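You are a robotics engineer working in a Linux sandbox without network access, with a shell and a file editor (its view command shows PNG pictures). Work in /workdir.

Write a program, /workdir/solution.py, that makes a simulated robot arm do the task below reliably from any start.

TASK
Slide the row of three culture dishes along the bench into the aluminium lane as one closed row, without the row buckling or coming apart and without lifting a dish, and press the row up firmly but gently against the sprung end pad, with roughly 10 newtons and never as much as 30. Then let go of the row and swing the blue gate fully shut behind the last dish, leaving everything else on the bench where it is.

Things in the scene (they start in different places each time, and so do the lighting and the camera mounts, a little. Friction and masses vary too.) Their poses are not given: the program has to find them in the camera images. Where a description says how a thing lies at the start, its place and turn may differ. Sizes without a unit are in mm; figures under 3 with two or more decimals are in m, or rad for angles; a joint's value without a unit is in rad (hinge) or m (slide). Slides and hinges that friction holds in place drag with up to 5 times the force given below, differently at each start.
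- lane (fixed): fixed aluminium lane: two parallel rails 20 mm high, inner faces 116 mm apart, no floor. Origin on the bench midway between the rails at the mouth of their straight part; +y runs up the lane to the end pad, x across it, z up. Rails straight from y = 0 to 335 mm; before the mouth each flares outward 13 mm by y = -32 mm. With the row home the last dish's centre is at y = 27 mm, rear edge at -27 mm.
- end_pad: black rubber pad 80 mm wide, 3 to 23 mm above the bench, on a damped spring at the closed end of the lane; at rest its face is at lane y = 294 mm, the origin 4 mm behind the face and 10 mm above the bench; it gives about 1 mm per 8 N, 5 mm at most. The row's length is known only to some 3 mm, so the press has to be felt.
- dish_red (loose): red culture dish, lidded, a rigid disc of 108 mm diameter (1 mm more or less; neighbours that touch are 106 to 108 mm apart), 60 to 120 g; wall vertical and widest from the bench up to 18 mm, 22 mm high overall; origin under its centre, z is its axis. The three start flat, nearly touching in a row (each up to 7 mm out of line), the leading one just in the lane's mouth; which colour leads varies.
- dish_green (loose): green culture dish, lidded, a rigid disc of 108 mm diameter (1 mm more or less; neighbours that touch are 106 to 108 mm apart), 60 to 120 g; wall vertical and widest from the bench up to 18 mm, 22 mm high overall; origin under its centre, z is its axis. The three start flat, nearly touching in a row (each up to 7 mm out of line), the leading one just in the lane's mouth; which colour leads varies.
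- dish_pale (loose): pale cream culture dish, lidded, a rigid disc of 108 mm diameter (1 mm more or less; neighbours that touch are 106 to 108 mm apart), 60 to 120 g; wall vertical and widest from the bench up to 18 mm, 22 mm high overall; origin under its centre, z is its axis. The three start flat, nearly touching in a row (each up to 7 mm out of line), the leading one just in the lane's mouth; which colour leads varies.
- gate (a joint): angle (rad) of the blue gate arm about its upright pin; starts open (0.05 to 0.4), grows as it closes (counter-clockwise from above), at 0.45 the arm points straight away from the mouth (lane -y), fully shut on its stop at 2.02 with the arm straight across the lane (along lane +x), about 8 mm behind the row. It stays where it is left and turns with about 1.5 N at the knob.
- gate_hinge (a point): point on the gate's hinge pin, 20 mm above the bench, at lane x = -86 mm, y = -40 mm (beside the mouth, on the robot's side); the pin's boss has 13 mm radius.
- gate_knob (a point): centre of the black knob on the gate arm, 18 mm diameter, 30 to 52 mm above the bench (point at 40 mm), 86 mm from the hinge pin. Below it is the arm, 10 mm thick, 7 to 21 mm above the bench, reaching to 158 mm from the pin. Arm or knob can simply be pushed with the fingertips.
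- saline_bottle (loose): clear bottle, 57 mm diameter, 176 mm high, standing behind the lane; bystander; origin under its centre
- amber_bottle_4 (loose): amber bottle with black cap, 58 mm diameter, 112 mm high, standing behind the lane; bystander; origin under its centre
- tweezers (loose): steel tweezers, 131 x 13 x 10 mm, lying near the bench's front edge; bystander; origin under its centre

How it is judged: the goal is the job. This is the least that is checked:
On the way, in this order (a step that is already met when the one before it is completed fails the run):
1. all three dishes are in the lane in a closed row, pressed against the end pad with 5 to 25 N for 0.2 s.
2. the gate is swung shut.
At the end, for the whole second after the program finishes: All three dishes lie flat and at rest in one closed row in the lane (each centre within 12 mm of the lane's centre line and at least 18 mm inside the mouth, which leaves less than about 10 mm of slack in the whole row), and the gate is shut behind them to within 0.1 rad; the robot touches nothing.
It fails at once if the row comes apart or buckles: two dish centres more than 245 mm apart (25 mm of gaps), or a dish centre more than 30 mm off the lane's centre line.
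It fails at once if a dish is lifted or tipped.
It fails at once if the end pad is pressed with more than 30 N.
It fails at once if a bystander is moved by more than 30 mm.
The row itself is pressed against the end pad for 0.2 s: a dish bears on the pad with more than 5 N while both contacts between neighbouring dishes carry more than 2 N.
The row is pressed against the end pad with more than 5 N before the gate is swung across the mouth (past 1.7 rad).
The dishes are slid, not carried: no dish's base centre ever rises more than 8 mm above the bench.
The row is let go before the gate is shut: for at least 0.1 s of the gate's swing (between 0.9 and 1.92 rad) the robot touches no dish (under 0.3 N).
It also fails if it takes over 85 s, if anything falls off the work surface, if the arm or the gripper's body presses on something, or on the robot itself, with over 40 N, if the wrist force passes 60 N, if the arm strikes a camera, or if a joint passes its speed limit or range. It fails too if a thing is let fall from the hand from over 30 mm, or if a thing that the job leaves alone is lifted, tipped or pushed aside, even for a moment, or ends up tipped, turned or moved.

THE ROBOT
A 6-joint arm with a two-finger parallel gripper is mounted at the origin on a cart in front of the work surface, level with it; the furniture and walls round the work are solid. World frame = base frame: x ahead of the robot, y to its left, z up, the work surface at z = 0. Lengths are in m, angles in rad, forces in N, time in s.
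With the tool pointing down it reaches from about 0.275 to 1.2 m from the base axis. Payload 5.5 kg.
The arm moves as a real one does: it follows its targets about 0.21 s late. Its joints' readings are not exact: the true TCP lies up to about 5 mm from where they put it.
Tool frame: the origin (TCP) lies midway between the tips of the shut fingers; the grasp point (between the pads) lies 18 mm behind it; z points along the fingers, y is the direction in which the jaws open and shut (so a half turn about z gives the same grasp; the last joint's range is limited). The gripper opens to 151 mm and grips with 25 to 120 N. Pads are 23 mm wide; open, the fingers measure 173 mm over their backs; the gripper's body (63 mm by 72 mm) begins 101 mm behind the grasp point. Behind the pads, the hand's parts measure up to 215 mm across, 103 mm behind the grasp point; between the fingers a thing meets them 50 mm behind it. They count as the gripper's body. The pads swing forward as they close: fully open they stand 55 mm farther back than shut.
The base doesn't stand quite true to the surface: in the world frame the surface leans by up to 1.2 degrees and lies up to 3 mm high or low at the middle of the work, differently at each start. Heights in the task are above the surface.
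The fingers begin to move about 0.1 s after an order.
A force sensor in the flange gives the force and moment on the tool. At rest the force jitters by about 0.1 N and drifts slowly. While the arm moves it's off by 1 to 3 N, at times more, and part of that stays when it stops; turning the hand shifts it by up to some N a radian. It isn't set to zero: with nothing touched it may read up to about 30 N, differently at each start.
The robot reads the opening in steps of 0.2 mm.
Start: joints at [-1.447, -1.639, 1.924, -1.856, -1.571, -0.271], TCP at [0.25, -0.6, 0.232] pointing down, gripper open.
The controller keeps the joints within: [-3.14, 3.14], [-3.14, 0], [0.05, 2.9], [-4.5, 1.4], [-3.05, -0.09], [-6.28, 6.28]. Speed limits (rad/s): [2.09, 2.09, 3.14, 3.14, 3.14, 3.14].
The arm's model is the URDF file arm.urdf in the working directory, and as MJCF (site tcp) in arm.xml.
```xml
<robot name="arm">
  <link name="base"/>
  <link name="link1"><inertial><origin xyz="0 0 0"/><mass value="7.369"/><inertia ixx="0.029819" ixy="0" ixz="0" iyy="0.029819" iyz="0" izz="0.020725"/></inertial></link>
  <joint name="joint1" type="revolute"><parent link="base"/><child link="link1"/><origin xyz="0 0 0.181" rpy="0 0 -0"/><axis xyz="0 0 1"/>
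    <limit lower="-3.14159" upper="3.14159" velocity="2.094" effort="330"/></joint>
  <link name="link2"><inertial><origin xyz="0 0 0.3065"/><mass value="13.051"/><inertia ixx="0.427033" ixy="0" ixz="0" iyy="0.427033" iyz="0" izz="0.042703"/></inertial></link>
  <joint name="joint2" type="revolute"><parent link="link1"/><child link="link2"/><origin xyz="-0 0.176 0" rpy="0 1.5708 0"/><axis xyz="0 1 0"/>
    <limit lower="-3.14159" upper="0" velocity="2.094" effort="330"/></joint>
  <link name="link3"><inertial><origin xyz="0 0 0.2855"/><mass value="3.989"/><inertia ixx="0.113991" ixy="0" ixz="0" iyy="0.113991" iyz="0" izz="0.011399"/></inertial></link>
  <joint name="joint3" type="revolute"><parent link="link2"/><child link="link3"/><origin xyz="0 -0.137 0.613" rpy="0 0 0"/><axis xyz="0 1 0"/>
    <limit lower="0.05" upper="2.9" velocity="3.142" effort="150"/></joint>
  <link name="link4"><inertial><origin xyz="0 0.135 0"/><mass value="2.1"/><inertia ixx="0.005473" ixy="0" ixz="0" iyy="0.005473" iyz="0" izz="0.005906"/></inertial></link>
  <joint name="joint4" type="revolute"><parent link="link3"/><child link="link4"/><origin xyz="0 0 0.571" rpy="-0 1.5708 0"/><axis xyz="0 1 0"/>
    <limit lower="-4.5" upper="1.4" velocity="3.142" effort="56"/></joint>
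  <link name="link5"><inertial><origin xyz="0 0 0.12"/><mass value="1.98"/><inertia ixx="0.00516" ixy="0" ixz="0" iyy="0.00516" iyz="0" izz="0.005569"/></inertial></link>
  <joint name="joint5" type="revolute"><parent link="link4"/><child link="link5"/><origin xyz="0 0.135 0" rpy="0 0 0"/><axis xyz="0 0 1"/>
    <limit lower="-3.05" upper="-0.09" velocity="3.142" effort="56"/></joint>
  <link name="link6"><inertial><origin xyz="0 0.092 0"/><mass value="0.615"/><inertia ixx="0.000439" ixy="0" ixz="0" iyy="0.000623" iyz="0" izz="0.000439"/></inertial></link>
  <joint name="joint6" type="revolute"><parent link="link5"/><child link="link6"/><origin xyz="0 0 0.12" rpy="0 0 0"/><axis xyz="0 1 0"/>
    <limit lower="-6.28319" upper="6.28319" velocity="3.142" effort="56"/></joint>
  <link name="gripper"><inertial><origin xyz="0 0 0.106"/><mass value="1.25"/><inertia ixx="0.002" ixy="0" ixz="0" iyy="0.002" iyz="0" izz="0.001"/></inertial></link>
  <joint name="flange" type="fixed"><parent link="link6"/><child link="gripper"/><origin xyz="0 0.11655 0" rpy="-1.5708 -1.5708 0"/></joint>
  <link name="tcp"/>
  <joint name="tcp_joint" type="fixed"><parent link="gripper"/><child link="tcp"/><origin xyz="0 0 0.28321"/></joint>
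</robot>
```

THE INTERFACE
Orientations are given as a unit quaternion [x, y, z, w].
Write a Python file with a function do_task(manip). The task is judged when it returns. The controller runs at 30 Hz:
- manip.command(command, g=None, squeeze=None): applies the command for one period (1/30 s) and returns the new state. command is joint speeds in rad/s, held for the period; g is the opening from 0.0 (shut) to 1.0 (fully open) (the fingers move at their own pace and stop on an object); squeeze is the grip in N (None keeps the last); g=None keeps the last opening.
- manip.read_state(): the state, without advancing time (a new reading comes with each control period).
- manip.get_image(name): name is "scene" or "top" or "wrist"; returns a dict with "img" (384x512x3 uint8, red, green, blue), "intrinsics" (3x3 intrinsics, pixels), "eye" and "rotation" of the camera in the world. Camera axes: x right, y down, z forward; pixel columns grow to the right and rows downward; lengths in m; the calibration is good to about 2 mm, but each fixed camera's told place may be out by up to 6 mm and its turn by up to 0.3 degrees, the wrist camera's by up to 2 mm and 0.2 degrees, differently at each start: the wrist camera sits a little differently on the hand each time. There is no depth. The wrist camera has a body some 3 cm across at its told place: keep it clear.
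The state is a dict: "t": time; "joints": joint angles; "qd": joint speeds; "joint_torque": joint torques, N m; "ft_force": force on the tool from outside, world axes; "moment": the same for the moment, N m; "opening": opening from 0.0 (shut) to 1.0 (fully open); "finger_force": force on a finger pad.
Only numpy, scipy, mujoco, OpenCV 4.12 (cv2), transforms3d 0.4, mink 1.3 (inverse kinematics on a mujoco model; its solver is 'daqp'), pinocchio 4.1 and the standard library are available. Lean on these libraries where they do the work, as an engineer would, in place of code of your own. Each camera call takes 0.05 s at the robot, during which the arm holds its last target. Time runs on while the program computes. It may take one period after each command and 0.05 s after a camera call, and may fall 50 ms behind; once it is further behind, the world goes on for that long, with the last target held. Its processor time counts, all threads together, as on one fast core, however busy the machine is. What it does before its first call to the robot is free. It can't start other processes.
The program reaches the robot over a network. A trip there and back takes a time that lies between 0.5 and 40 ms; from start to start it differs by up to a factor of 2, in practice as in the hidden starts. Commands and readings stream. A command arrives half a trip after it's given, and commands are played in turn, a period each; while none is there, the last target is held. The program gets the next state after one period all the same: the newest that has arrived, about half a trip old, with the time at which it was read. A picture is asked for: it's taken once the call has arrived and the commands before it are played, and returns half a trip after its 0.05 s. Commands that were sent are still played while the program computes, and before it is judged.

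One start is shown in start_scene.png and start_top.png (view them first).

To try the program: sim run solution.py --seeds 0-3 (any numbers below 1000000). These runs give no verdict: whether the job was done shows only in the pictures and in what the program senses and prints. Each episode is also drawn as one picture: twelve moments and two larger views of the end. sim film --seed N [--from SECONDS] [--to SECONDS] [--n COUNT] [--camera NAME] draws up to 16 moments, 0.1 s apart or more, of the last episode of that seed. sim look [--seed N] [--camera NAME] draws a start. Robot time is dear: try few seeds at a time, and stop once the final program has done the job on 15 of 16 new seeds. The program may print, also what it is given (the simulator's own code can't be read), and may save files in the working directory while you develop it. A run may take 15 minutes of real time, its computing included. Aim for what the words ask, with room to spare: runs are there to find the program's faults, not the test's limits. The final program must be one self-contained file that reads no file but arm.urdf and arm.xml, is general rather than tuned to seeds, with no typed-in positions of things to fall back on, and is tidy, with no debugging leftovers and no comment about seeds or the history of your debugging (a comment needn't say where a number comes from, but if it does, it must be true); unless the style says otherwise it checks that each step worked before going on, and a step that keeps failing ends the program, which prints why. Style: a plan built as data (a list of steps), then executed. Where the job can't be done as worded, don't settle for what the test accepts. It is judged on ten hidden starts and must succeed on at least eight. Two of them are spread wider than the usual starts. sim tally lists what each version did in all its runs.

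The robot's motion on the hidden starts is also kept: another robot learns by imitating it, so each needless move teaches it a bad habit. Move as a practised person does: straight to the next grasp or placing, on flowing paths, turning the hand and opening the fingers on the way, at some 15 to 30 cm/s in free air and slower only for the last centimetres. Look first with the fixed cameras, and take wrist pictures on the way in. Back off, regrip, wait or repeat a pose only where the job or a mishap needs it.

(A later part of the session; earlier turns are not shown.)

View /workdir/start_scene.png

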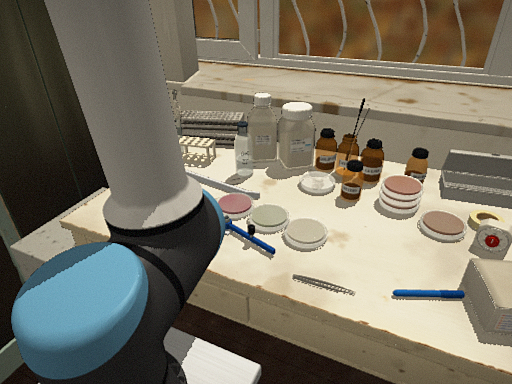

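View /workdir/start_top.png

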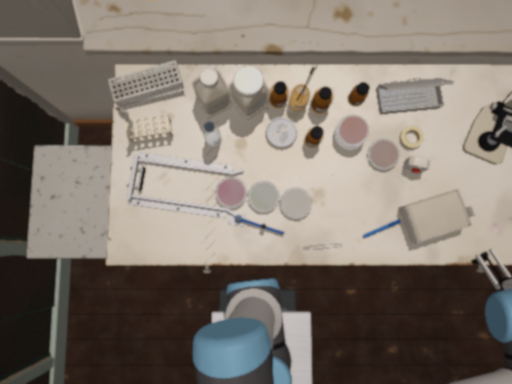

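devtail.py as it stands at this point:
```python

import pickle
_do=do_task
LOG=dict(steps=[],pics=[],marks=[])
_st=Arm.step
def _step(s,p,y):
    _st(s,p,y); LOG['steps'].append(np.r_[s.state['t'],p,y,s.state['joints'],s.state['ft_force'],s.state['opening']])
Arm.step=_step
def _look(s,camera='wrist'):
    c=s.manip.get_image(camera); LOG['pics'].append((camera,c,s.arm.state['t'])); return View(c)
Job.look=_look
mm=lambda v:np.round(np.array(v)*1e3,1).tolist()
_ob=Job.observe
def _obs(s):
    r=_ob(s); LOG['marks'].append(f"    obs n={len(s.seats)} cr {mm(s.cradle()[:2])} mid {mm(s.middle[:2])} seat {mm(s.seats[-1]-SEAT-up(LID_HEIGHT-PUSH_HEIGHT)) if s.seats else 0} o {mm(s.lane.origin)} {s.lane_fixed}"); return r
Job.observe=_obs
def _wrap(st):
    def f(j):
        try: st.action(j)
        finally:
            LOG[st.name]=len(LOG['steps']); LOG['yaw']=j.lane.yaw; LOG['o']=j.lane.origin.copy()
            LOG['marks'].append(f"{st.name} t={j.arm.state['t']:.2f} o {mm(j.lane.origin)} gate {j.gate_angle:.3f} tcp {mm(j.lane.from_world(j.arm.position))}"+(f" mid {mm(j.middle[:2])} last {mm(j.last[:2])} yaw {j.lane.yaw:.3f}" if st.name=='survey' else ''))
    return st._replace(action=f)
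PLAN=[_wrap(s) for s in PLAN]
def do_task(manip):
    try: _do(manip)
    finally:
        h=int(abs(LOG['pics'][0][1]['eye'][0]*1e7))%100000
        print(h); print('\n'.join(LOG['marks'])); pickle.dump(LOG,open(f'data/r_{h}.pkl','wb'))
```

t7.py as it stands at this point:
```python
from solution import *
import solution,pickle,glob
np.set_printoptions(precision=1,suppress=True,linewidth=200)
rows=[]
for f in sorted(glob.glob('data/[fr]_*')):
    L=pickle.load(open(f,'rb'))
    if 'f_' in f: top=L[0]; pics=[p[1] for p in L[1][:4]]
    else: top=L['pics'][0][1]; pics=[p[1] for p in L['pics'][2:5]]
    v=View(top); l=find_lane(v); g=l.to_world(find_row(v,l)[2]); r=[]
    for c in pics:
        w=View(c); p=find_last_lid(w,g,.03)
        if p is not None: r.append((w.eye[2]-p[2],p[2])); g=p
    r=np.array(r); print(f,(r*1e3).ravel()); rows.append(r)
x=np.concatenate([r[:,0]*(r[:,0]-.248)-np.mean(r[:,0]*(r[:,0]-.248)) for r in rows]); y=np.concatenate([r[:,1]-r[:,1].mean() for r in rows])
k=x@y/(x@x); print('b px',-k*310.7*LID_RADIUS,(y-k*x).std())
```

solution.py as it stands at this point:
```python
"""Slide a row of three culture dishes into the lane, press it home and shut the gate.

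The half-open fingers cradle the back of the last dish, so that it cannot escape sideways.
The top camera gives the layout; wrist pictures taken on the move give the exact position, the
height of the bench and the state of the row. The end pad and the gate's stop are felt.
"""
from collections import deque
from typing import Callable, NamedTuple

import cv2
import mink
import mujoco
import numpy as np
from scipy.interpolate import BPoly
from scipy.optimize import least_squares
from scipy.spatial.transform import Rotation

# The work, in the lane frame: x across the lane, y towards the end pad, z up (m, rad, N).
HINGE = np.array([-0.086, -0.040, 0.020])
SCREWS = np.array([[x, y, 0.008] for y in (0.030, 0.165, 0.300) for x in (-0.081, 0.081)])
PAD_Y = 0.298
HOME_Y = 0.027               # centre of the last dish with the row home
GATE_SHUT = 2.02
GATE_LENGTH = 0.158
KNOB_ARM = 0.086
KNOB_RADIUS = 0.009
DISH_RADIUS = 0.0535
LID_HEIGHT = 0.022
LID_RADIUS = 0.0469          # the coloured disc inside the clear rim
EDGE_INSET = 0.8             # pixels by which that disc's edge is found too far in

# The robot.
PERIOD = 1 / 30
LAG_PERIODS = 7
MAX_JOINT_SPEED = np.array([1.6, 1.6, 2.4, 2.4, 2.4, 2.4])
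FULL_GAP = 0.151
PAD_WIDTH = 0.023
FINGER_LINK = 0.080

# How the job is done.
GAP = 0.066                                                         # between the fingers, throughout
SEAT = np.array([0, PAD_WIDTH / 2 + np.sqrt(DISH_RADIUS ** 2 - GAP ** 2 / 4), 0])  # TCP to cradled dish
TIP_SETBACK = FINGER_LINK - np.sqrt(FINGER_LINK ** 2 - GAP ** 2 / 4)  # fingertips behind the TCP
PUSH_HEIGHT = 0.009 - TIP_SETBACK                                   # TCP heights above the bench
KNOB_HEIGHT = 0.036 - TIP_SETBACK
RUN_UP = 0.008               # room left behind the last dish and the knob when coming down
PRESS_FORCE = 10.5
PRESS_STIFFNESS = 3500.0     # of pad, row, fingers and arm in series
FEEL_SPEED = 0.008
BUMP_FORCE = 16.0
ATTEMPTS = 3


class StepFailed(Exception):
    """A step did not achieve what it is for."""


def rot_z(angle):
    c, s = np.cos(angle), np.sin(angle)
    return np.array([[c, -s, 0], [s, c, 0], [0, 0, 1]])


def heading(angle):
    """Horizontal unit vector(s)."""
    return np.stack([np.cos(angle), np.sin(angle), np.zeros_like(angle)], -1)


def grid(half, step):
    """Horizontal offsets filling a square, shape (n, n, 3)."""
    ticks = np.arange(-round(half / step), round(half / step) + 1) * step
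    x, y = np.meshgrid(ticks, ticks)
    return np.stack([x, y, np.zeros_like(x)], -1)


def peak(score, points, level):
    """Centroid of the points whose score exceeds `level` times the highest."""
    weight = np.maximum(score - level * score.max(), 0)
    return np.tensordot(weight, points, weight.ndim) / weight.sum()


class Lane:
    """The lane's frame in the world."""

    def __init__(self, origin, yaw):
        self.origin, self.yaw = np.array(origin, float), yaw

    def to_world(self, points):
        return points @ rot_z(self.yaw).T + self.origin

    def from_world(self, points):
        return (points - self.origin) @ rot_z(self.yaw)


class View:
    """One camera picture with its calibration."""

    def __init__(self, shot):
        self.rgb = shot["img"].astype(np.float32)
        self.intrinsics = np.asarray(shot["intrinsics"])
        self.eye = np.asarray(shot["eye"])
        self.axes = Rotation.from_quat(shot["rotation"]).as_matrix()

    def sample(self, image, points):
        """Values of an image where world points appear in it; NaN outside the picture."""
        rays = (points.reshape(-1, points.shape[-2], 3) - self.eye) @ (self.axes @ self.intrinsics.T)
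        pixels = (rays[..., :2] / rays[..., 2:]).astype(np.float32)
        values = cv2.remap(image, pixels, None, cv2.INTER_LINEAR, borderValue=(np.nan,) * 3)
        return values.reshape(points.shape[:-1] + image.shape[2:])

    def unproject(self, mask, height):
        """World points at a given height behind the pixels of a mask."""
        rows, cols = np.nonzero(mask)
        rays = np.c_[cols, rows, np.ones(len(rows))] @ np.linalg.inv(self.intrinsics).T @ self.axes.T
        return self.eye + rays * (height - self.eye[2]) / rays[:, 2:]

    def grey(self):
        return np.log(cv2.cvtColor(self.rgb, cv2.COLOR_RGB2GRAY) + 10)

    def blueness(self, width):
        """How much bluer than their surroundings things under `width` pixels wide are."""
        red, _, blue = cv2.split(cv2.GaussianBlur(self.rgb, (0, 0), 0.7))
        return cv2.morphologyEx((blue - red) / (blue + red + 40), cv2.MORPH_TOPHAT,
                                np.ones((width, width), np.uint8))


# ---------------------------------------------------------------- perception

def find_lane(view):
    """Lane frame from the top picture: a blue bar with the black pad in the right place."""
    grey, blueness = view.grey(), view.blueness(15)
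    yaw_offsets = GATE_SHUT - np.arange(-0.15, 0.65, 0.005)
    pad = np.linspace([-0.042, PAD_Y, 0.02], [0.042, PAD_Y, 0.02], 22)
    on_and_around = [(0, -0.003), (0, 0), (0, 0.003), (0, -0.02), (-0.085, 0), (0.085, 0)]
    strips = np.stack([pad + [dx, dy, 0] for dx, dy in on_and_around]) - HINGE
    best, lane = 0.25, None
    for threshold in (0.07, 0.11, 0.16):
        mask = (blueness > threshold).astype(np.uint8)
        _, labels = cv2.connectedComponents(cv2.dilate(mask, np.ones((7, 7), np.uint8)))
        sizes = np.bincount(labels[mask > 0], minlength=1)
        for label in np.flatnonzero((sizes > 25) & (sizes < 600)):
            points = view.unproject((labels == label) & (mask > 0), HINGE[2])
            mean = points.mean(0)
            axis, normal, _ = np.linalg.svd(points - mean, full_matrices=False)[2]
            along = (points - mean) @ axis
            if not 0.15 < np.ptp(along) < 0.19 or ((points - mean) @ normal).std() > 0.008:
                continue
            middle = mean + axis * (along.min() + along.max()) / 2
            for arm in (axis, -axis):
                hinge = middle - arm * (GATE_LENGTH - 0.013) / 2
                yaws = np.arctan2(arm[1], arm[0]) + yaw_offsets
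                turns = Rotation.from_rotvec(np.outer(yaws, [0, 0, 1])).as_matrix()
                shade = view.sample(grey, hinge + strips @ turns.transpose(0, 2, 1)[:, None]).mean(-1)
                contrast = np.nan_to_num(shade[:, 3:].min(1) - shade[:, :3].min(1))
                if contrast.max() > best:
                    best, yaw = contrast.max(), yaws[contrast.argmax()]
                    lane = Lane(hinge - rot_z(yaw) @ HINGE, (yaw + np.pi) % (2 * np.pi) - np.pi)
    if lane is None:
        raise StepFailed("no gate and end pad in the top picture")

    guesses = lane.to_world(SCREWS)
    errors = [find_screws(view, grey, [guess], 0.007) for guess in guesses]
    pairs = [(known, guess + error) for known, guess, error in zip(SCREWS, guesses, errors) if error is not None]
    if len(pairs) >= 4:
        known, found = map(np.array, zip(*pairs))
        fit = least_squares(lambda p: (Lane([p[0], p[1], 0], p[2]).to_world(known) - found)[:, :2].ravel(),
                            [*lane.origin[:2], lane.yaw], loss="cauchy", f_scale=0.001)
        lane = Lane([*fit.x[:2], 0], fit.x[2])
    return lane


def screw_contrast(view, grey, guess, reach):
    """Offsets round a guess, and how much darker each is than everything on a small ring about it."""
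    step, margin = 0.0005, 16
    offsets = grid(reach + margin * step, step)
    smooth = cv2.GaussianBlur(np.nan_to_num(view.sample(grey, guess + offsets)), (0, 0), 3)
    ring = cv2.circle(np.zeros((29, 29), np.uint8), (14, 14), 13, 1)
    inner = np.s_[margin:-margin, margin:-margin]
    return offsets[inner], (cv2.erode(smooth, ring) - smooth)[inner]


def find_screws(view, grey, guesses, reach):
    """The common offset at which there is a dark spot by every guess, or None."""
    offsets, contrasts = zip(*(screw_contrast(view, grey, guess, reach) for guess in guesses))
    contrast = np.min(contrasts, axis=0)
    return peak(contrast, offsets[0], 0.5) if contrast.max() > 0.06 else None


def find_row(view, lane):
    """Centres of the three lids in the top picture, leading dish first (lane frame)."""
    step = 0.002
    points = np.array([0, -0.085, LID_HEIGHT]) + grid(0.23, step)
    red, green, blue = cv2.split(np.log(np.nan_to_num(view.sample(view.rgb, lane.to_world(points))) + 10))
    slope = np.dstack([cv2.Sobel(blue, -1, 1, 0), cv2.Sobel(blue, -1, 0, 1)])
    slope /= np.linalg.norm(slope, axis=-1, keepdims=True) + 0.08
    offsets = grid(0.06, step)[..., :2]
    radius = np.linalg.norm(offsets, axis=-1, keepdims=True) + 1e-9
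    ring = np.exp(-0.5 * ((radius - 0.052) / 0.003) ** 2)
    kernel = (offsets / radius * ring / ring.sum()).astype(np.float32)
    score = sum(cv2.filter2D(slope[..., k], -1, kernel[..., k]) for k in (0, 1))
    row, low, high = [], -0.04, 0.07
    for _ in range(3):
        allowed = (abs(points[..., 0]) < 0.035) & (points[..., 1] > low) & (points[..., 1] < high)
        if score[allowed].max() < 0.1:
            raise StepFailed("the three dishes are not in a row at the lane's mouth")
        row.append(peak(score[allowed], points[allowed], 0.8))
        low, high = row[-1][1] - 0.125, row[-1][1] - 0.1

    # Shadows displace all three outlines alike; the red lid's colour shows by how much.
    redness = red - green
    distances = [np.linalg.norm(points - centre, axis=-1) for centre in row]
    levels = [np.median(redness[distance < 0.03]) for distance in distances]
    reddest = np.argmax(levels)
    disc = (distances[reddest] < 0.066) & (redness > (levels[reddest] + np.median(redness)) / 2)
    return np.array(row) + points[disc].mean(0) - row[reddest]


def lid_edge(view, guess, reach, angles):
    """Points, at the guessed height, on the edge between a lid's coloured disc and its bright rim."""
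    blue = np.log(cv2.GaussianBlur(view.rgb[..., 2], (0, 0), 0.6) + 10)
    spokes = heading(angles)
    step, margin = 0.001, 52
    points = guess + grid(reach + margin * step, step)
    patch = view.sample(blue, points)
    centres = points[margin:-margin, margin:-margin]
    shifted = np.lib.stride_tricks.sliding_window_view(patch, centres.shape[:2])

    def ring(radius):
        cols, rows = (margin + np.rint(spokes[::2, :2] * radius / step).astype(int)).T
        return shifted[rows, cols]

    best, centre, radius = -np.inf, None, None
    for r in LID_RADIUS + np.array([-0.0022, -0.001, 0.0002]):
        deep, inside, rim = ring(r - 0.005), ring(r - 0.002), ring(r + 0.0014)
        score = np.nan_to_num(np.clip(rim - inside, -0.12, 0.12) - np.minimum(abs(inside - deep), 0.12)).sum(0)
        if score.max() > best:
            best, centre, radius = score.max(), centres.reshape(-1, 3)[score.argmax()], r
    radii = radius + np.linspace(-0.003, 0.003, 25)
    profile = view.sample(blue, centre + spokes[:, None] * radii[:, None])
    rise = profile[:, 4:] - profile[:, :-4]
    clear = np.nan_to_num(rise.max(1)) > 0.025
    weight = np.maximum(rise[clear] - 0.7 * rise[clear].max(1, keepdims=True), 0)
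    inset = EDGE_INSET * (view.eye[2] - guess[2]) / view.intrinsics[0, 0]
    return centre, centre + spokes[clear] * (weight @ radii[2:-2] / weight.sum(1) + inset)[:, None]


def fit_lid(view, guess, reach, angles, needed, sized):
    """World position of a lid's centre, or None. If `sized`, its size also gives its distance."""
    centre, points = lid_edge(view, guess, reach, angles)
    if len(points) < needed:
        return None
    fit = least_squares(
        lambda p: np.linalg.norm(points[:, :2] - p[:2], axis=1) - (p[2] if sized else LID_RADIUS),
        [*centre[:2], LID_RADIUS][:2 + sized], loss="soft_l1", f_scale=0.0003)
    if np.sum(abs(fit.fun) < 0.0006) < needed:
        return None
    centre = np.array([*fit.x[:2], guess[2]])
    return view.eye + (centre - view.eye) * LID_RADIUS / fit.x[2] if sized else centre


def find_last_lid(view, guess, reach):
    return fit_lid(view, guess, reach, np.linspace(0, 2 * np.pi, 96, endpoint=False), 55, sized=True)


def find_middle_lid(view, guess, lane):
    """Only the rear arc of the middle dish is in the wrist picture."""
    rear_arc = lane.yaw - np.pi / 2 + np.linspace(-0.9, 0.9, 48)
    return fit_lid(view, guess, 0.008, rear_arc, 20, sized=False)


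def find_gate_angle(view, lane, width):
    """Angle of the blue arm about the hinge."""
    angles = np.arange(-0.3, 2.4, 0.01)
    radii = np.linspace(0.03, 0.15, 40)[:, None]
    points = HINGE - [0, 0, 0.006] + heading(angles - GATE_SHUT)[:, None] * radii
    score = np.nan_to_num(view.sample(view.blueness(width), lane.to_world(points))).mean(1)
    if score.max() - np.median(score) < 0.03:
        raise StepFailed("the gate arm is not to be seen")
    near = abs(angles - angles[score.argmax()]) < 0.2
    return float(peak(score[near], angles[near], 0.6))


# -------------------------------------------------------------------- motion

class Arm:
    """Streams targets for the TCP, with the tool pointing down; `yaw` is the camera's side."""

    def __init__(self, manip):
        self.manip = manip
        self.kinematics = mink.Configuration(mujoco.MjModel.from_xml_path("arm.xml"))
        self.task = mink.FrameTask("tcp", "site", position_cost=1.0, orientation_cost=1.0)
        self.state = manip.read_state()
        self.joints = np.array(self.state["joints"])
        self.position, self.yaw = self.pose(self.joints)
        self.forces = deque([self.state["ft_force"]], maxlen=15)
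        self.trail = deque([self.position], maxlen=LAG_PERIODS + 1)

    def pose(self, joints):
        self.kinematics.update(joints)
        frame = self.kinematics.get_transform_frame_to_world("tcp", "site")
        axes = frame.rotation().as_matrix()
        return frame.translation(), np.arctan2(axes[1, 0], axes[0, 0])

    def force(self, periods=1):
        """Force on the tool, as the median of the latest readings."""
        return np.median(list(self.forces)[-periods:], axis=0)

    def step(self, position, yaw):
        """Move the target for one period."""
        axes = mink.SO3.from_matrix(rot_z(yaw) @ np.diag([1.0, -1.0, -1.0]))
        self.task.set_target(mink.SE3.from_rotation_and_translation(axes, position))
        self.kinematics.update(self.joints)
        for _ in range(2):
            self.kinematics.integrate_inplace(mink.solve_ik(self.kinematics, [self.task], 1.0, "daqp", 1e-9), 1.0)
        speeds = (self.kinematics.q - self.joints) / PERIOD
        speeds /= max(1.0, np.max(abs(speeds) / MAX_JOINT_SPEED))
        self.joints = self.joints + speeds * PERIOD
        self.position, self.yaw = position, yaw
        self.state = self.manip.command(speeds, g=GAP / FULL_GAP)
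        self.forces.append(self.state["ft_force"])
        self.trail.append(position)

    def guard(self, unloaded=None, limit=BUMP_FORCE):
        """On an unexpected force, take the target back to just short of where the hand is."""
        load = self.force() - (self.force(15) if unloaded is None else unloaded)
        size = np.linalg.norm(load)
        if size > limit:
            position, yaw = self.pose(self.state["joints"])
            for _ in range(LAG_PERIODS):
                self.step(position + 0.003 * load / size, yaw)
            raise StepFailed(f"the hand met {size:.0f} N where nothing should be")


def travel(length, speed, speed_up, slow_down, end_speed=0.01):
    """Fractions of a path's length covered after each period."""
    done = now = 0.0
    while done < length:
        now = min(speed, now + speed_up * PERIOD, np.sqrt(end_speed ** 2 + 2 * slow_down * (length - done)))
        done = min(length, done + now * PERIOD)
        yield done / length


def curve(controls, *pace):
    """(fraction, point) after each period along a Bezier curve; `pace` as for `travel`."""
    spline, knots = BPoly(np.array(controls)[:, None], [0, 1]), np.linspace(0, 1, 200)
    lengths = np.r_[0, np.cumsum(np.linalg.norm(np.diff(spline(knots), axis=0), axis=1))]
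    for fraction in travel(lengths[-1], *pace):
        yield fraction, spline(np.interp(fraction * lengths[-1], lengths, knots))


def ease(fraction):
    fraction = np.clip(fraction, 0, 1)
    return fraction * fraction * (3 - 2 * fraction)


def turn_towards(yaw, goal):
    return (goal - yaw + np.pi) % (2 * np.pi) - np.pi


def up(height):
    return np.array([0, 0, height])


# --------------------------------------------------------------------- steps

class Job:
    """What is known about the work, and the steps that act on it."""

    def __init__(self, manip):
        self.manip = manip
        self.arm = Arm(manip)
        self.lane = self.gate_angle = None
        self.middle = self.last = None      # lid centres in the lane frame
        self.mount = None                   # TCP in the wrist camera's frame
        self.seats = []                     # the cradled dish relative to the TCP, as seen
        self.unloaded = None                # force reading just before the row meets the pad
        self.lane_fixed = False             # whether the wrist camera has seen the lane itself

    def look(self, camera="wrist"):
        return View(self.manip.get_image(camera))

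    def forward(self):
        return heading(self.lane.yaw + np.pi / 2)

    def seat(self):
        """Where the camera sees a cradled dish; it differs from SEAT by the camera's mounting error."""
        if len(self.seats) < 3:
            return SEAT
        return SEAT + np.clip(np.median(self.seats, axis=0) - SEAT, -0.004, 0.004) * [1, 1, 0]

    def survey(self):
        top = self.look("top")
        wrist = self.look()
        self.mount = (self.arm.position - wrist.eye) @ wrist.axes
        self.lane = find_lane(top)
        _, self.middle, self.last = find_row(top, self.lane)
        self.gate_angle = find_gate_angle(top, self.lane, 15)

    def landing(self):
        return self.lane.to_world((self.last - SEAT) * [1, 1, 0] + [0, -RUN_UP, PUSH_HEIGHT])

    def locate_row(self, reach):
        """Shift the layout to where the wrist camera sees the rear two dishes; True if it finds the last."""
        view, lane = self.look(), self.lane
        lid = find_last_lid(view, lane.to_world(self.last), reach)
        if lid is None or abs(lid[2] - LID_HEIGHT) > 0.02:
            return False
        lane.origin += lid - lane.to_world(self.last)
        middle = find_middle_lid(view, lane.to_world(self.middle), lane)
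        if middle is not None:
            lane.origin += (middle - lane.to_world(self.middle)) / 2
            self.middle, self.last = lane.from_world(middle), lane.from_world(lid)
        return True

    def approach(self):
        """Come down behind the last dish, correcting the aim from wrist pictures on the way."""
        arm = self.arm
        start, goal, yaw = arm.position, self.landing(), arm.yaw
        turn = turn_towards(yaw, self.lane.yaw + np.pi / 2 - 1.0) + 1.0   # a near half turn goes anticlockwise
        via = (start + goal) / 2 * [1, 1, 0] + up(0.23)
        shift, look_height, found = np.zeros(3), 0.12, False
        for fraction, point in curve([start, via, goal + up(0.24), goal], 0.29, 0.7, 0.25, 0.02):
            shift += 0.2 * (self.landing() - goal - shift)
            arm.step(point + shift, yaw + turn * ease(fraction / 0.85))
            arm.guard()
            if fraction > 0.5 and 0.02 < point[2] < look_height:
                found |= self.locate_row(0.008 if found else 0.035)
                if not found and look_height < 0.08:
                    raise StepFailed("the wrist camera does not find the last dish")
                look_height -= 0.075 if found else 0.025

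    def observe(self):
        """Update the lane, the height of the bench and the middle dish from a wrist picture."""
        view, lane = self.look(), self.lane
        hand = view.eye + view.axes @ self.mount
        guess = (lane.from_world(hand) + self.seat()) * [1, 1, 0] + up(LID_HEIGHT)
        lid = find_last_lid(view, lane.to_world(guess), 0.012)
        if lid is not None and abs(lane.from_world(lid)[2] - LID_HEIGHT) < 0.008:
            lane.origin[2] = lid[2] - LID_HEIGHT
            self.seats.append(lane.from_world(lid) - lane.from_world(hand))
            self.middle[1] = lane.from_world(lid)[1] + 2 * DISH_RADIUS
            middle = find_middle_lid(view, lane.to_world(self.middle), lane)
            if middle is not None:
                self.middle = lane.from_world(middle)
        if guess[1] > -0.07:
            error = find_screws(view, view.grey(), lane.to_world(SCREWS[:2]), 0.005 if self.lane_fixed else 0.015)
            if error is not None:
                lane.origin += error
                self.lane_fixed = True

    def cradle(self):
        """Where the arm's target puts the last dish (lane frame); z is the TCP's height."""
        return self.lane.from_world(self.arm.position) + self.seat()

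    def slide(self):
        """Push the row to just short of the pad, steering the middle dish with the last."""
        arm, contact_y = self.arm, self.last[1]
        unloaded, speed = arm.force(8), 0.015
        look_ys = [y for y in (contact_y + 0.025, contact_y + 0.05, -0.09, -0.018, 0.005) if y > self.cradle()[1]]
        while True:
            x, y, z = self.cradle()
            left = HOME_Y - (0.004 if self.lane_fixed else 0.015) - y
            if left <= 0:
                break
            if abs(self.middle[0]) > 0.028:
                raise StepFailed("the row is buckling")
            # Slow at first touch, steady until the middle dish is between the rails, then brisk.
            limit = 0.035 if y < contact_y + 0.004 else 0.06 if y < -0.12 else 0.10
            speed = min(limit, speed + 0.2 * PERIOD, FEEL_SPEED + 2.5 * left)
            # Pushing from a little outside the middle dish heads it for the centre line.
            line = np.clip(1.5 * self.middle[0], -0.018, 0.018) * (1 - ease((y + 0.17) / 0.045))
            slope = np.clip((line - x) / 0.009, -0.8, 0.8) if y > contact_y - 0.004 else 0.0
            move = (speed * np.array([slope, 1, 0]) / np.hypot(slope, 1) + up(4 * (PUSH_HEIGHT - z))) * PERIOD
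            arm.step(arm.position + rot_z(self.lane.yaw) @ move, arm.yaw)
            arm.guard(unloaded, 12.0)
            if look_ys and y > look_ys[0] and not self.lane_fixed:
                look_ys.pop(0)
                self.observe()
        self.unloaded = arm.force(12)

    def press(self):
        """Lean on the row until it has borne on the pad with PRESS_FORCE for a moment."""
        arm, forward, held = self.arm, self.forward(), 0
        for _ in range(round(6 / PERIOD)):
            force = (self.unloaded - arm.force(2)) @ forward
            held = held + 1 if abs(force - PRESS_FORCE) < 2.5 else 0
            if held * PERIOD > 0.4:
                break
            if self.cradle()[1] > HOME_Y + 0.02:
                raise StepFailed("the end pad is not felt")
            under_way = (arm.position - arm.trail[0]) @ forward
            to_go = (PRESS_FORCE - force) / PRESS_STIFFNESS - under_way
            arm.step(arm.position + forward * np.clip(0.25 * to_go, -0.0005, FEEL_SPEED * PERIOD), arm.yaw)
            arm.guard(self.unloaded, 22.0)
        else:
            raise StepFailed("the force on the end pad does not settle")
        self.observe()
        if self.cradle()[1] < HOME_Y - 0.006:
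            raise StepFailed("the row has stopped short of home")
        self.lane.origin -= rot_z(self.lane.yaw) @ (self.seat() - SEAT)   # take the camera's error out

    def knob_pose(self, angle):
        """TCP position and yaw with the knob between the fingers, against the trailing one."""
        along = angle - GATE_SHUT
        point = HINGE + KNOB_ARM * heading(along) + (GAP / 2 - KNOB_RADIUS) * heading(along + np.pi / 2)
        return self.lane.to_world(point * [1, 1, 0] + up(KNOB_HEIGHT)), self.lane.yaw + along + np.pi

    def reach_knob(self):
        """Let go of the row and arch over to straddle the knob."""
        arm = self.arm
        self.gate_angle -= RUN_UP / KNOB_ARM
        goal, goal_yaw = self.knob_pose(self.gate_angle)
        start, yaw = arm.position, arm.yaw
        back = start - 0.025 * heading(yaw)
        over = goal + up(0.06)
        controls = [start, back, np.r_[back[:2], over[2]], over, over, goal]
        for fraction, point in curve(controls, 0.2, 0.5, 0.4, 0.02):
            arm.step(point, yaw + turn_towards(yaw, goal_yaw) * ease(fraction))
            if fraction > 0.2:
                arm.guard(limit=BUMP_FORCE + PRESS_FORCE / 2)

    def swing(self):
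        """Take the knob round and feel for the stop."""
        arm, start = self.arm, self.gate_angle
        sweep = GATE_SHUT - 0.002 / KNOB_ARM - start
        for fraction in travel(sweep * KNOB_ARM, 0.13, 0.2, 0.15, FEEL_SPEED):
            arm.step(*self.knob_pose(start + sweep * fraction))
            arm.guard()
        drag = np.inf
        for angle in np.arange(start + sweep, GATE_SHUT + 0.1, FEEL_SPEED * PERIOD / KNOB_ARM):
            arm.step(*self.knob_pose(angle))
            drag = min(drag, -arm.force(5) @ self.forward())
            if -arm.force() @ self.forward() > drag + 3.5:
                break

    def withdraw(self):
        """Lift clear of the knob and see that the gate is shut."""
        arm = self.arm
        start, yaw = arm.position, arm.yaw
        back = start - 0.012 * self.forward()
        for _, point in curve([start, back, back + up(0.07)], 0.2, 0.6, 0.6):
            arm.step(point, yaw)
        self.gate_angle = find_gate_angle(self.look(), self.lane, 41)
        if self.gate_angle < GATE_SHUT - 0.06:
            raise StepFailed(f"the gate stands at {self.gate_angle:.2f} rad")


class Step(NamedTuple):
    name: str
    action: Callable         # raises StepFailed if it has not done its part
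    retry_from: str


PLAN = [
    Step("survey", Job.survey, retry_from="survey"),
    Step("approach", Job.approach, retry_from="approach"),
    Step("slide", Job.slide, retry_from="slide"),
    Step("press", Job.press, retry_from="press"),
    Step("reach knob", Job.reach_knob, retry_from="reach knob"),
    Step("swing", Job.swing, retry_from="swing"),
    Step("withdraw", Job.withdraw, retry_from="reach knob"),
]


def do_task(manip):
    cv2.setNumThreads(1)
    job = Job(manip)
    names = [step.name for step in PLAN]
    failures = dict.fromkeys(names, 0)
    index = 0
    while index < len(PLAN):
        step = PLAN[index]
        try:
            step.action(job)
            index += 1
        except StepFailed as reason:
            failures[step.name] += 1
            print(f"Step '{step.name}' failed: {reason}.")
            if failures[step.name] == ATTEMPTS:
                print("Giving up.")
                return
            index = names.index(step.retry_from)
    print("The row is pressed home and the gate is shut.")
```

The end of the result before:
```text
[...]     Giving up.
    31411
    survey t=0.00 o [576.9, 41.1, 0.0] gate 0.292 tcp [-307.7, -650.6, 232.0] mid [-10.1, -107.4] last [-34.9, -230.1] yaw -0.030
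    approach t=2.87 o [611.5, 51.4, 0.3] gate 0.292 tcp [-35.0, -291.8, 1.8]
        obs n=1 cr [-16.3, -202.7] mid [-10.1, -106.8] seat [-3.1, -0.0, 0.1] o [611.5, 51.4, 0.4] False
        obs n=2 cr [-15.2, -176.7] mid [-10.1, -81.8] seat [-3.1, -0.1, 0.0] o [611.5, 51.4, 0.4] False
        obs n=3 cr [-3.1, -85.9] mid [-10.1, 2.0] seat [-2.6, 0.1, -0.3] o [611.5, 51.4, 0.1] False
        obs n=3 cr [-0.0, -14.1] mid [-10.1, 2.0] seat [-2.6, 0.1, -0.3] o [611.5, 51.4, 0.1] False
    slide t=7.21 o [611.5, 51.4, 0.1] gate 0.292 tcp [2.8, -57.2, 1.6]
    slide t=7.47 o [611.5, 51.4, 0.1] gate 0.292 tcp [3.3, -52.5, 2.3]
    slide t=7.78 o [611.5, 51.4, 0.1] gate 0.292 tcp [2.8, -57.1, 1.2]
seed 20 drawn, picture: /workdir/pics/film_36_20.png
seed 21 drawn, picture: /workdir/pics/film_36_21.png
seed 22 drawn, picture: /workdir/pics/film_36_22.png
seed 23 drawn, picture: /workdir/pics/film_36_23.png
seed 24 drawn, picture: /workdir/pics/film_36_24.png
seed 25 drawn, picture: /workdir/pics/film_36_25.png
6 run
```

```bash
cd /workdir; cat > t8.py <<'E'
from solution import *
import pickle,sys
O=[]
for h in sys.argv[1:]:
    L=pickle.load(open(f'data/r_{h}.pkl','rb')); v=View(L['pics'][0][1]); lane=find_lane(v); tr=find_row(v,lane); print(tr)
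    Y,X=np.meshgrid(np.arange(.18,-.3375,-.000505)[:1024],np.arange(-.097,.097,.000505)[:384])
    a=np.ascontiguousarray(v.sample(v.rgb,lane.to_world(np.stack([X,Y,X*0+.022],-1)))[...,::-1]).astype('u1')
    for d in tr: cv2.circle(a,(int((.18-d[1])/.000505),int((d[0]+.097)/.000505)),92,(0,200,0),1)
    O.append(np.hstack([a,L['pics'][0][1]['img'][...,::-1]])); O.append(np.hstack([L['pics'][i][1]['img'][...,::-1] for i in (3,4,7)]))
cv2.imwrite('m.png',np.vstack(O))
E
python t8.py 31411 9989
```

View /workdir/m.png

```text
[[-0.03862208  0.0151528   0.022     ]
 [-0.0100944  -0.107441    0.022     ]
 [-0.03487373 -0.23011423  0.022     ]]
[[ 0.00739872  0.03958258  0.022     ]
 [ 0.01984269 -0.07139986  0.022     ]
 [-0.00647145 -0.18903683  0.022     ]]
```

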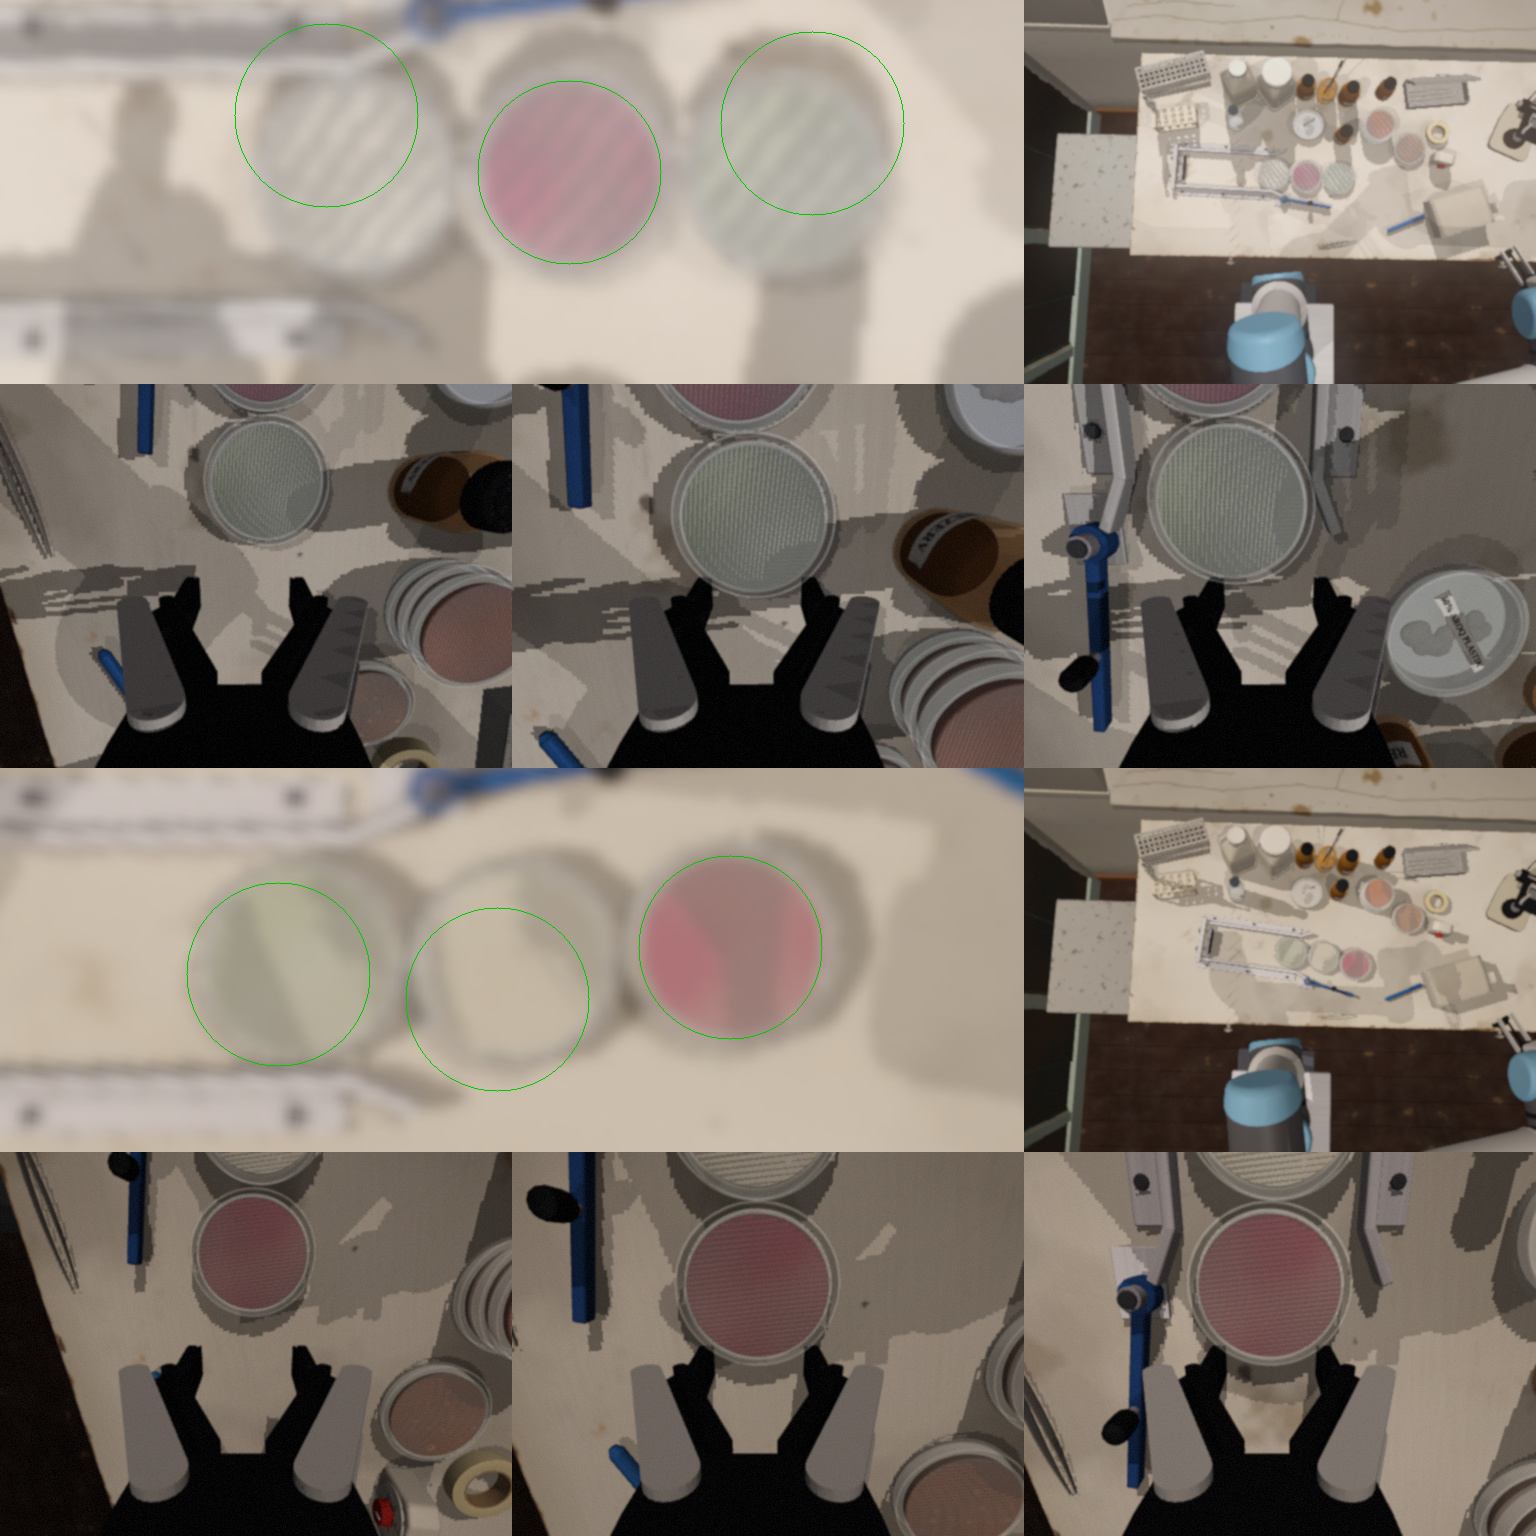

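```bash
cd /workdir; python - <<'E'
s=open('solution.py').read()
def rep(a,b):
    global s
    assert s.count(a)==1,a
    s=s.replace(a,b)
def between(a,b,new):
    global s
    i=s.index(a); j=s.index(b,i); s=s[:i]+new+s[j:]
between("def find_row","def find_gate_angle",'''def guess_last_lid(view, lane):
    """Rough centre of the last lid (lane frame), counted back from the red one in the top picture.

    The other two lids are too pale to be told from shadows at that distance.
    """
    step = 0.002
    points = np.array([0, -0.09, LID_HEIGHT]) + grid(0.24, step)
    red, green, _ = cv2.split(np.log(np.nan_to_num(view.sample(view.rgb, lane.to_world(points))) + 10))
    radius = np.linalg.norm(grid(0.058, step), axis=-1)
    disc, rim = radius < LID_RADIUS, (radius > LID_RADIUS) & (radius < 0.058)
    score = cv2.filter2D(red - green, -1, disc / disc.sum() - rim / rim.sum())
    allowed = (abs(points[..., 0]) < 0.04) & (abs(points[..., 1] + 0.09) < 0.17)
    if score[allowed].max() < 0.05:
        raise StepFailed("no red dish before the lane's mouth")
    centre = peak(score[allowed], points[allowed], 0.8)
    behind = np.clip(round((centre[1] + 0.205) / START_PITCH), 0, 2)
    return centre - [0, behind * START_PITCH, 0]


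def lid_edge(view, lane, guess, reach, angles):
    """Rough centre of a lid within `reach` (across, along) of a guess, and points on the edge
    between its coloured disc and its bright rim; all in the lane frame, at the guessed height."""
    blue = np.log(cv2.GaussianBlur(view.rgb[..., 2], (0, 0), 0.6) + 10)
    spokes = heading(angles)
    step, margin = 0.001, 52
    points = guess + grid(np.add(reach, margin * step), step)
    patch = view.sample(blue, lane.to_world(points))
    centres = points[margin:-margin, margin:-margin]
    shifted = np.lib.stride_tricks.sliding_window_view(patch, centres.shape[:2])

    def ring(radius):
        cols, rows = (margin + np.rint(spokes[::2, :2] * radius / step).astype(int)).T
        return shifted[rows, cols]

    best, centre, radius = -np.inf, None, None
    for r in LID_RADIUS + np.array([-0.0022, -0.001, 0.0002]):
        deep, inside, rim = ring(r - 0.005), ring(r - 0.002), ring(r + 0.0014)
        score = np.nan_to_num(np.clip(rim - inside, -0.12, 0.12) - np.minimum(abs(inside - deep), 0.12)).sum(0)
        if score.max() > best:
            best, centre, radius = score.max(), centres.reshape(-1, 3)[score.argmax()], r
    radii = radius + np.linspace(-0.003, 0.003, 25)
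    profile = view.sample(blue, lane.to_world(centre + spokes[:, None] * radii[:, None]))
    rise = profile[:, 4:] - profile[:, :-4]
    clear = np.nan_to_num(rise.max(1)) > 0.025
    weight = np.maximum(rise[clear] - 0.7 * rise[clear].max(1, keepdims=True), 0)
    inset = EDGE_INSET * (view.eye[2] - guess[2]) / view.intrinsics[0, 0]
    return centre, centre + spokes[clear] * (weight @ radii[2:-2] / weight.sum(1) + inset)[:, None]


def fit_lid(view, lane, guess, reach, angles, needed, sized):
    """Centre of a lid (lane frame), or None. If `sized`, its size also gives its distance."""
    centre, points = lid_edge(view, lane, guess, reach, angles)
    if len(points) < needed:
        return None
    fit = least_squares(
        lambda p: np.linalg.norm(points[:, :2] - p[:2], axis=1) - (p[2] if sized else LID_RADIUS),
        [*centre[:2], LID_RADIUS] if sized else centre[:2], loss="soft_l1", f_scale=0.0003)
    if np.sum(abs(fit.fun) < 0.0006) < needed:
        return None
    centre, eye = np.array([*fit.x[:2], guess[2]]), lane.from_world(view.eye)
    return eye + (centre - eye) * LID_RADIUS / fit.x[2] if sized else centre


def find_last_lid(view, lane, guess, reach):
    return fit_lid(view, lane, guess, reach, np.linspace(0, 2 * np.pi, 96, endpoint=False), 50, sized=True)


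def find_middle_lid(view, lane, last):
    """Only the rear arc of the middle dish is in the wrist picture."""
    rear_arc = -np.pi / 2 + np.linspace(-0.9, 0.9, 48)
    return fit_lid(view, lane, last + [0, 2 * DISH_RADIUS, 0], (0.024, 0.005), rear_arc, 18, sized=False)


def find_gate_tip(view, lane, angle):
    """How far (world) the tip of the open gate arm lies from where the lane frame puts it, or None."""
    axes = rot_z(angle - GATE_SHUT)
    mask = (view.blueness(41) > 0.13).astype(np.uint8)
    labels = cv2.connectedComponents(mask)[1][mask > 0]
    points = (lane.from_world(view.unproject(mask, lane.origin[2] + GATE_TOP)) - HINGE) @ axes
    near = (abs(points[:, 0] - GATE_LENGTH + 0.02) < 0.05) & (abs(points[:, 1]) < 0.04)
    if near.sum() < 100:
        return None
    along, across, _ = points[labels == np.bincount(labels[near]).argmax()].T
    tip = np.percentile(along, 99.5)
    outer_edge = np.percentile(across[along > tip - 0.04], 3)
    return rot_z(lane.yaw) @ axes @ [tip - GATE_LENGTH, outer_edge + GATE_THICKNESS / 2, 0]


''')
between("def grid","def peak",'''def grid(half, step):
    """Horizontal offsets filling a rectangle of the given half size(s), shape (rows, columns, 3)."""
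    counts = np.rint(np.broadcast_to(half, 2) / step)
    x, y = np.meshgrid(*(np.arange(-n, n + 1) * step for n in counts))
    return np.stack([x, y, np.zeros_like(x)], -1)


''')
rep("GATE_LENGTH = 0.158\n","GATE_LENGTH = 0.158\nGATE_THICKNESS = 0.010\nGATE_TOP = 0.021\n")
rep("LID_HEIGHT = 0.022\n","START_PITCH = 0.110          # between the nearly touching dishes at the start\nLID_HEIGHT = 0.022\n")
rep("        _, self.middle, self.last = find_row(top, self.lane)\n","        self.last = guess_last_lid(top, self.lane)\n        self.middle_x = self.last[0]\n")
rep("        self.middle = self.last = None      # lid centres in the lane frame\n","        self.last = None                    # centre of the last lid before the push (lane frame)\n        self.middle_x = None                # how far the middle dish is off the centre line\n")
between("    def locate_row","    def approach",'''    def measure_row(self, view, guess, reach):
        """The last lid's centre, or None; also updates the height of the bench and the middle dish."""
        lid = find_last_lid(view, self.lane, guess, reach[:2])
        if lid is None or abs(lid[2] - LID_HEIGHT) > reach[2]:
            return None
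        self.lane.origin[2] += lid[2] - LID_HEIGHT
        lid[2] = LID_HEIGHT
        middle = find_middle_lid(view, self.lane, lid)
        if middle is not None:
            self.middle_x = middle[0]
        return lid

    def locate(self):
        """Place the lane, by its gate, and the row as the wrist camera sees them; True if both are seen."""
        view = self.look()
        error = find_gate_tip(view, self.lane, self.gate_angle)
        if error is None:
            return False
        self.lane.origin += error
        lid = self.measure_row(view, self.last, (0.028, 0.016, 0.02))
        if lid is not None:
            self.last = lid
        return lid is not None

''')
rep("self.locate_row(0.008 if found else 0.035)","self.locate()")
rep("does not find the last dish","does not find the gate and the last dish")
between("        lid = find_last_lid(view, lane.to_world(guess), 0.012)","        if guess[1] > -0.07",'''        lid = self.measure_row(view, guess, (0.012, 0.012, 0.008))
        if lid is not None:
            self.seats.append(lid - lane.from_world(hand))
''')
s=s.replace("self.middle[0]","self.middle_x")
open('solution.py','w').write(s)
s=open('devtail.py').read()
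s=s.replace("mm(s.middle[:2])","mm(s.middle_x)").replace("mm(j.middle[:2])","mm(j.middle_x)").replace("st.name=='survey'","st.name in('survey','approach')")
open('devtail.py','w').write(s)
E
cat > t9.py <<'E'
from solution import *
import solution,pickle,glob,time,sys
np.set_printoptions(precision=1,suppress=True,linewidth=200)
ls=solution.least_squares; N=[]
def spy(*a,**k):
    r=ls(*a,**k)
    if k['loss']=='soft_l1': N.append(int((abs(r.fun)<.0006).sum()))
    return r
solution.least_squares=spy
for f in sorted(glob.glob('data/[fr]_*')):
    L=pickle.load(open(f,'rb')); fly='f_' in f
    top,pics=(L[0],[L[1][i][1] for i in (0,2)]) if fly else (L['pics'][0][1],[p[1] for p in L['pics'][2:4]])
    j=Job.__new__(Job); v=View(top); j.lane=find_lane(v); j.last=guess_last_lid(v,j.lane); j.gate_angle=find_gate_angle(v,j.lane,15); j.middle_x=np.nan; out=[j.last[:2]*1e3]; N.clear()
    for c in pics:
        j.look=lambda:View(c); t=time.time(); ok=j.locate(); t=time.time()-t; out+=[ok,j.last[:2]*1e3,round(j.middle_x*1e3,1)]
    if fly: w=View(L[1][-1][1])
    else:
        j.mount=np.array([-.0030,.0104,.2392]); j.seats=[]; j.lane_fixed=False; o=j.lane.origin.copy()
        for p in L['pics'][4:8]:
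            w=View(p[1]); g=(j.lane.from_world(w.eye+w.axes@j.mount)+SEAT)*[1,1,0]+up(LID_HEIGHT); j.middle_x=np.nan; j.measure_row(w,g,(.012,.012,.008)); out.append(round(j.middle_x*1e3,1))
    e=find_screws(w,w.grey(),j.lane.to_world(SCREWS[:2]),.015)
    print(f[5:-4],*out,'screws',None if e is None else e[:2]*1e3,N,round(t,3))
E
python t9.py; python -c "
import cv2;print(cv2.imread('pics/look_1.png').shape)"
```

```text
f_25911 [   1.7 -187.5] True [  -3.8 -189.2] nan True [  -3.7 -189.3] 1.7 screws [-0.1 -0.7] [87, 96, 34] 0.033
f_26892 [  -1.1 -210. ] True [  -4. -212.] -1.1 True [  -3.4 -211.6] -0.3 screws [ 0.7 -0.8] [94, 41, 95, 48] 0.025
f_40389 [  -3.4 -210.7] True [  -8.3 -212.4] -2.1 True [  -8.6 -212.7] -2.3 screws [ 0. -1.] [96, 36, 95, 48] 0.025
f_41177 [  -0.  -184.8] True [   0.2 -186.6] nan True [   0.8 -187.9] 1.0 screws [ 1.7 -1. ] [95, 96, 39] 0.03
f_55506 [   3.  -188.8] True [   3.5 -190. ] nan True [   3.8 -190.8] 5.2 screws [ 0.6 -0.6] [96, 96, 40] 0.025
f_77021 [   0.8 -211.3] True [   0.9 -213. ] 4.7 True [  -0.1 -212.9] 3.3 screws [-0.   0.2] [94, 37, 92, 48] 0.026
f_79310 [   2.2 -222.8] True [   7.  -224.1] 3.8 True [   8.2 -224.3] 5.1 screws [ 1.5 -0.4] [96, 48, 90, 48] 0.024
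f_90528 [  -6.2 -196.8] True [ -12.9 -196.2] -7.2 True [ -11.5 -197.3] -4.6 screws [ 0.2 -1.5] [96, 23, 96, 48] 0.027
f_97591 [  -8.1 -207.7] True [  -9.2 -210.6] -5.0 True [  -8.3 -210.7] -3.9 screws [-0.1 -2.2] [96, 28, 96, 48] 0.026
r_29969 [  -2.8 -183.9] True [  -1.5 -185.2] nan True [  -1.1 -185.7] -1.6 -3.1 -6.8 -2.3 -2.2 screws [ 0.5 -0.6] [72, 96, 38, 75, 48, 75, 48, 83, 48, 86, 48] 0.025
r_31411 [  -9.4 -217.8] True [  -7.8 -221.1] nan True [  -7.4 -221.9] -8.8 -5.1 -4.4 nan nan screws [-0.7 -0.8] [64, 92, 36, 90, 46, 86, 48, 87, 10, 46] 0.026
r_41177 [  -0.  -184.8] True [  -0.4 -185.6] -4.1 True [   2.7 -187.5] 3.1 3.2 2.6 2.3 2.9 screws [ 3.3 -1. ] [54, 18, 96, 45, 96, 46, 96, 45, 96, 44, 96, 45] 0.021
r_43678 [   6.9 -185.7] True [   9.6 -187.1] 5.9 True [   8.5 -186.2] 5.8 5.5 4.1 1.5 -0.5 screws [ 1.4 -0.6] [96, 22, 96, 44, 95, 44, 96, 46, 96, 46, 96, 44] 0.025
r_52730 [ -12.7 -210.3] True [ -18.2 -211.4] nan True [ -17. -212.] -11.3 -10.2 -12.6 -2.5 -2.1 screws None [96, 96, 43, 60, 44, 59, 44, 67, 44, 72, 44] 0.023
r_57921 [  -4.1 -187.1] True [ -10.6 -186.8] nan True [ -10.2 -187.3] -2.1 1.6 5.2 5.5 2.0 screws [-0.  -0.3] [85, 96, 39, 66, 46, 67, 46, 67, 46, 64, 46] 0.031
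r_68312 [   5.6 -225.4] True [   6.5 -227. ] nan True [   5.3 -227.4] 5.0 5.1 5.2 3.2 3.8 screws [ 0.9 -0.1] [74, 93, 34, 88, 46, 87, 46, 87, 46, 83, 46] 0.028
r_82180 [   0.2 -203.5] True [  -0.5 -204.6] -1.2 True [  -0.1 -204.7] -1.1 -2.9 -4.3 -4.2 -2.5 screws [-0.2 -0.7] [95, 29, 94, 48, 75, 42, 71, 42, 71, 41, 76, 40] 0.023
r_90528 [  -6.2 -196.8] True [ -12.9 -195.1] nan True [ -11.2 -197. ] -4.5 -3.2 -0.7 1.4 -0.2 screws [ 0.8 -0.4] [67, 96, 33, 96, 48, 96, 48, 95, 48, 95, 48] 0.023
r_94323 [  -1.4 -218.6] True [  -7.5 -219.3] nan True [  -8.3 -219.3] -0.4 1.8 8.6 3.1 3.1 screws [-0.   0.7] [81, 96, 36, 68, 44, 68, 44, 67, 44, 68, 44] 0.027
r_97591 [  -8.1 -207.7] True [  -8.7 -208.8] nan True [  -8.4 -210.6] -4.4 -3.3 -2.7 -1.5 -1.2 screws None [68, 96, 33, 96, 44, 96, 44, 96, 44, 96, 44] 0.023
r_9989 [  -6.5 -189. ] True [  -5.3 -192. ] nan True [  -6.7 -191.4] 1.4 8.7 10.8 4.0 3.6 screws [ 0.1 -1. ] [96, 96, 48, 96, 46, 96, 46, 96, 47, 96, 46] 0.026
(384, 512, 3)
```

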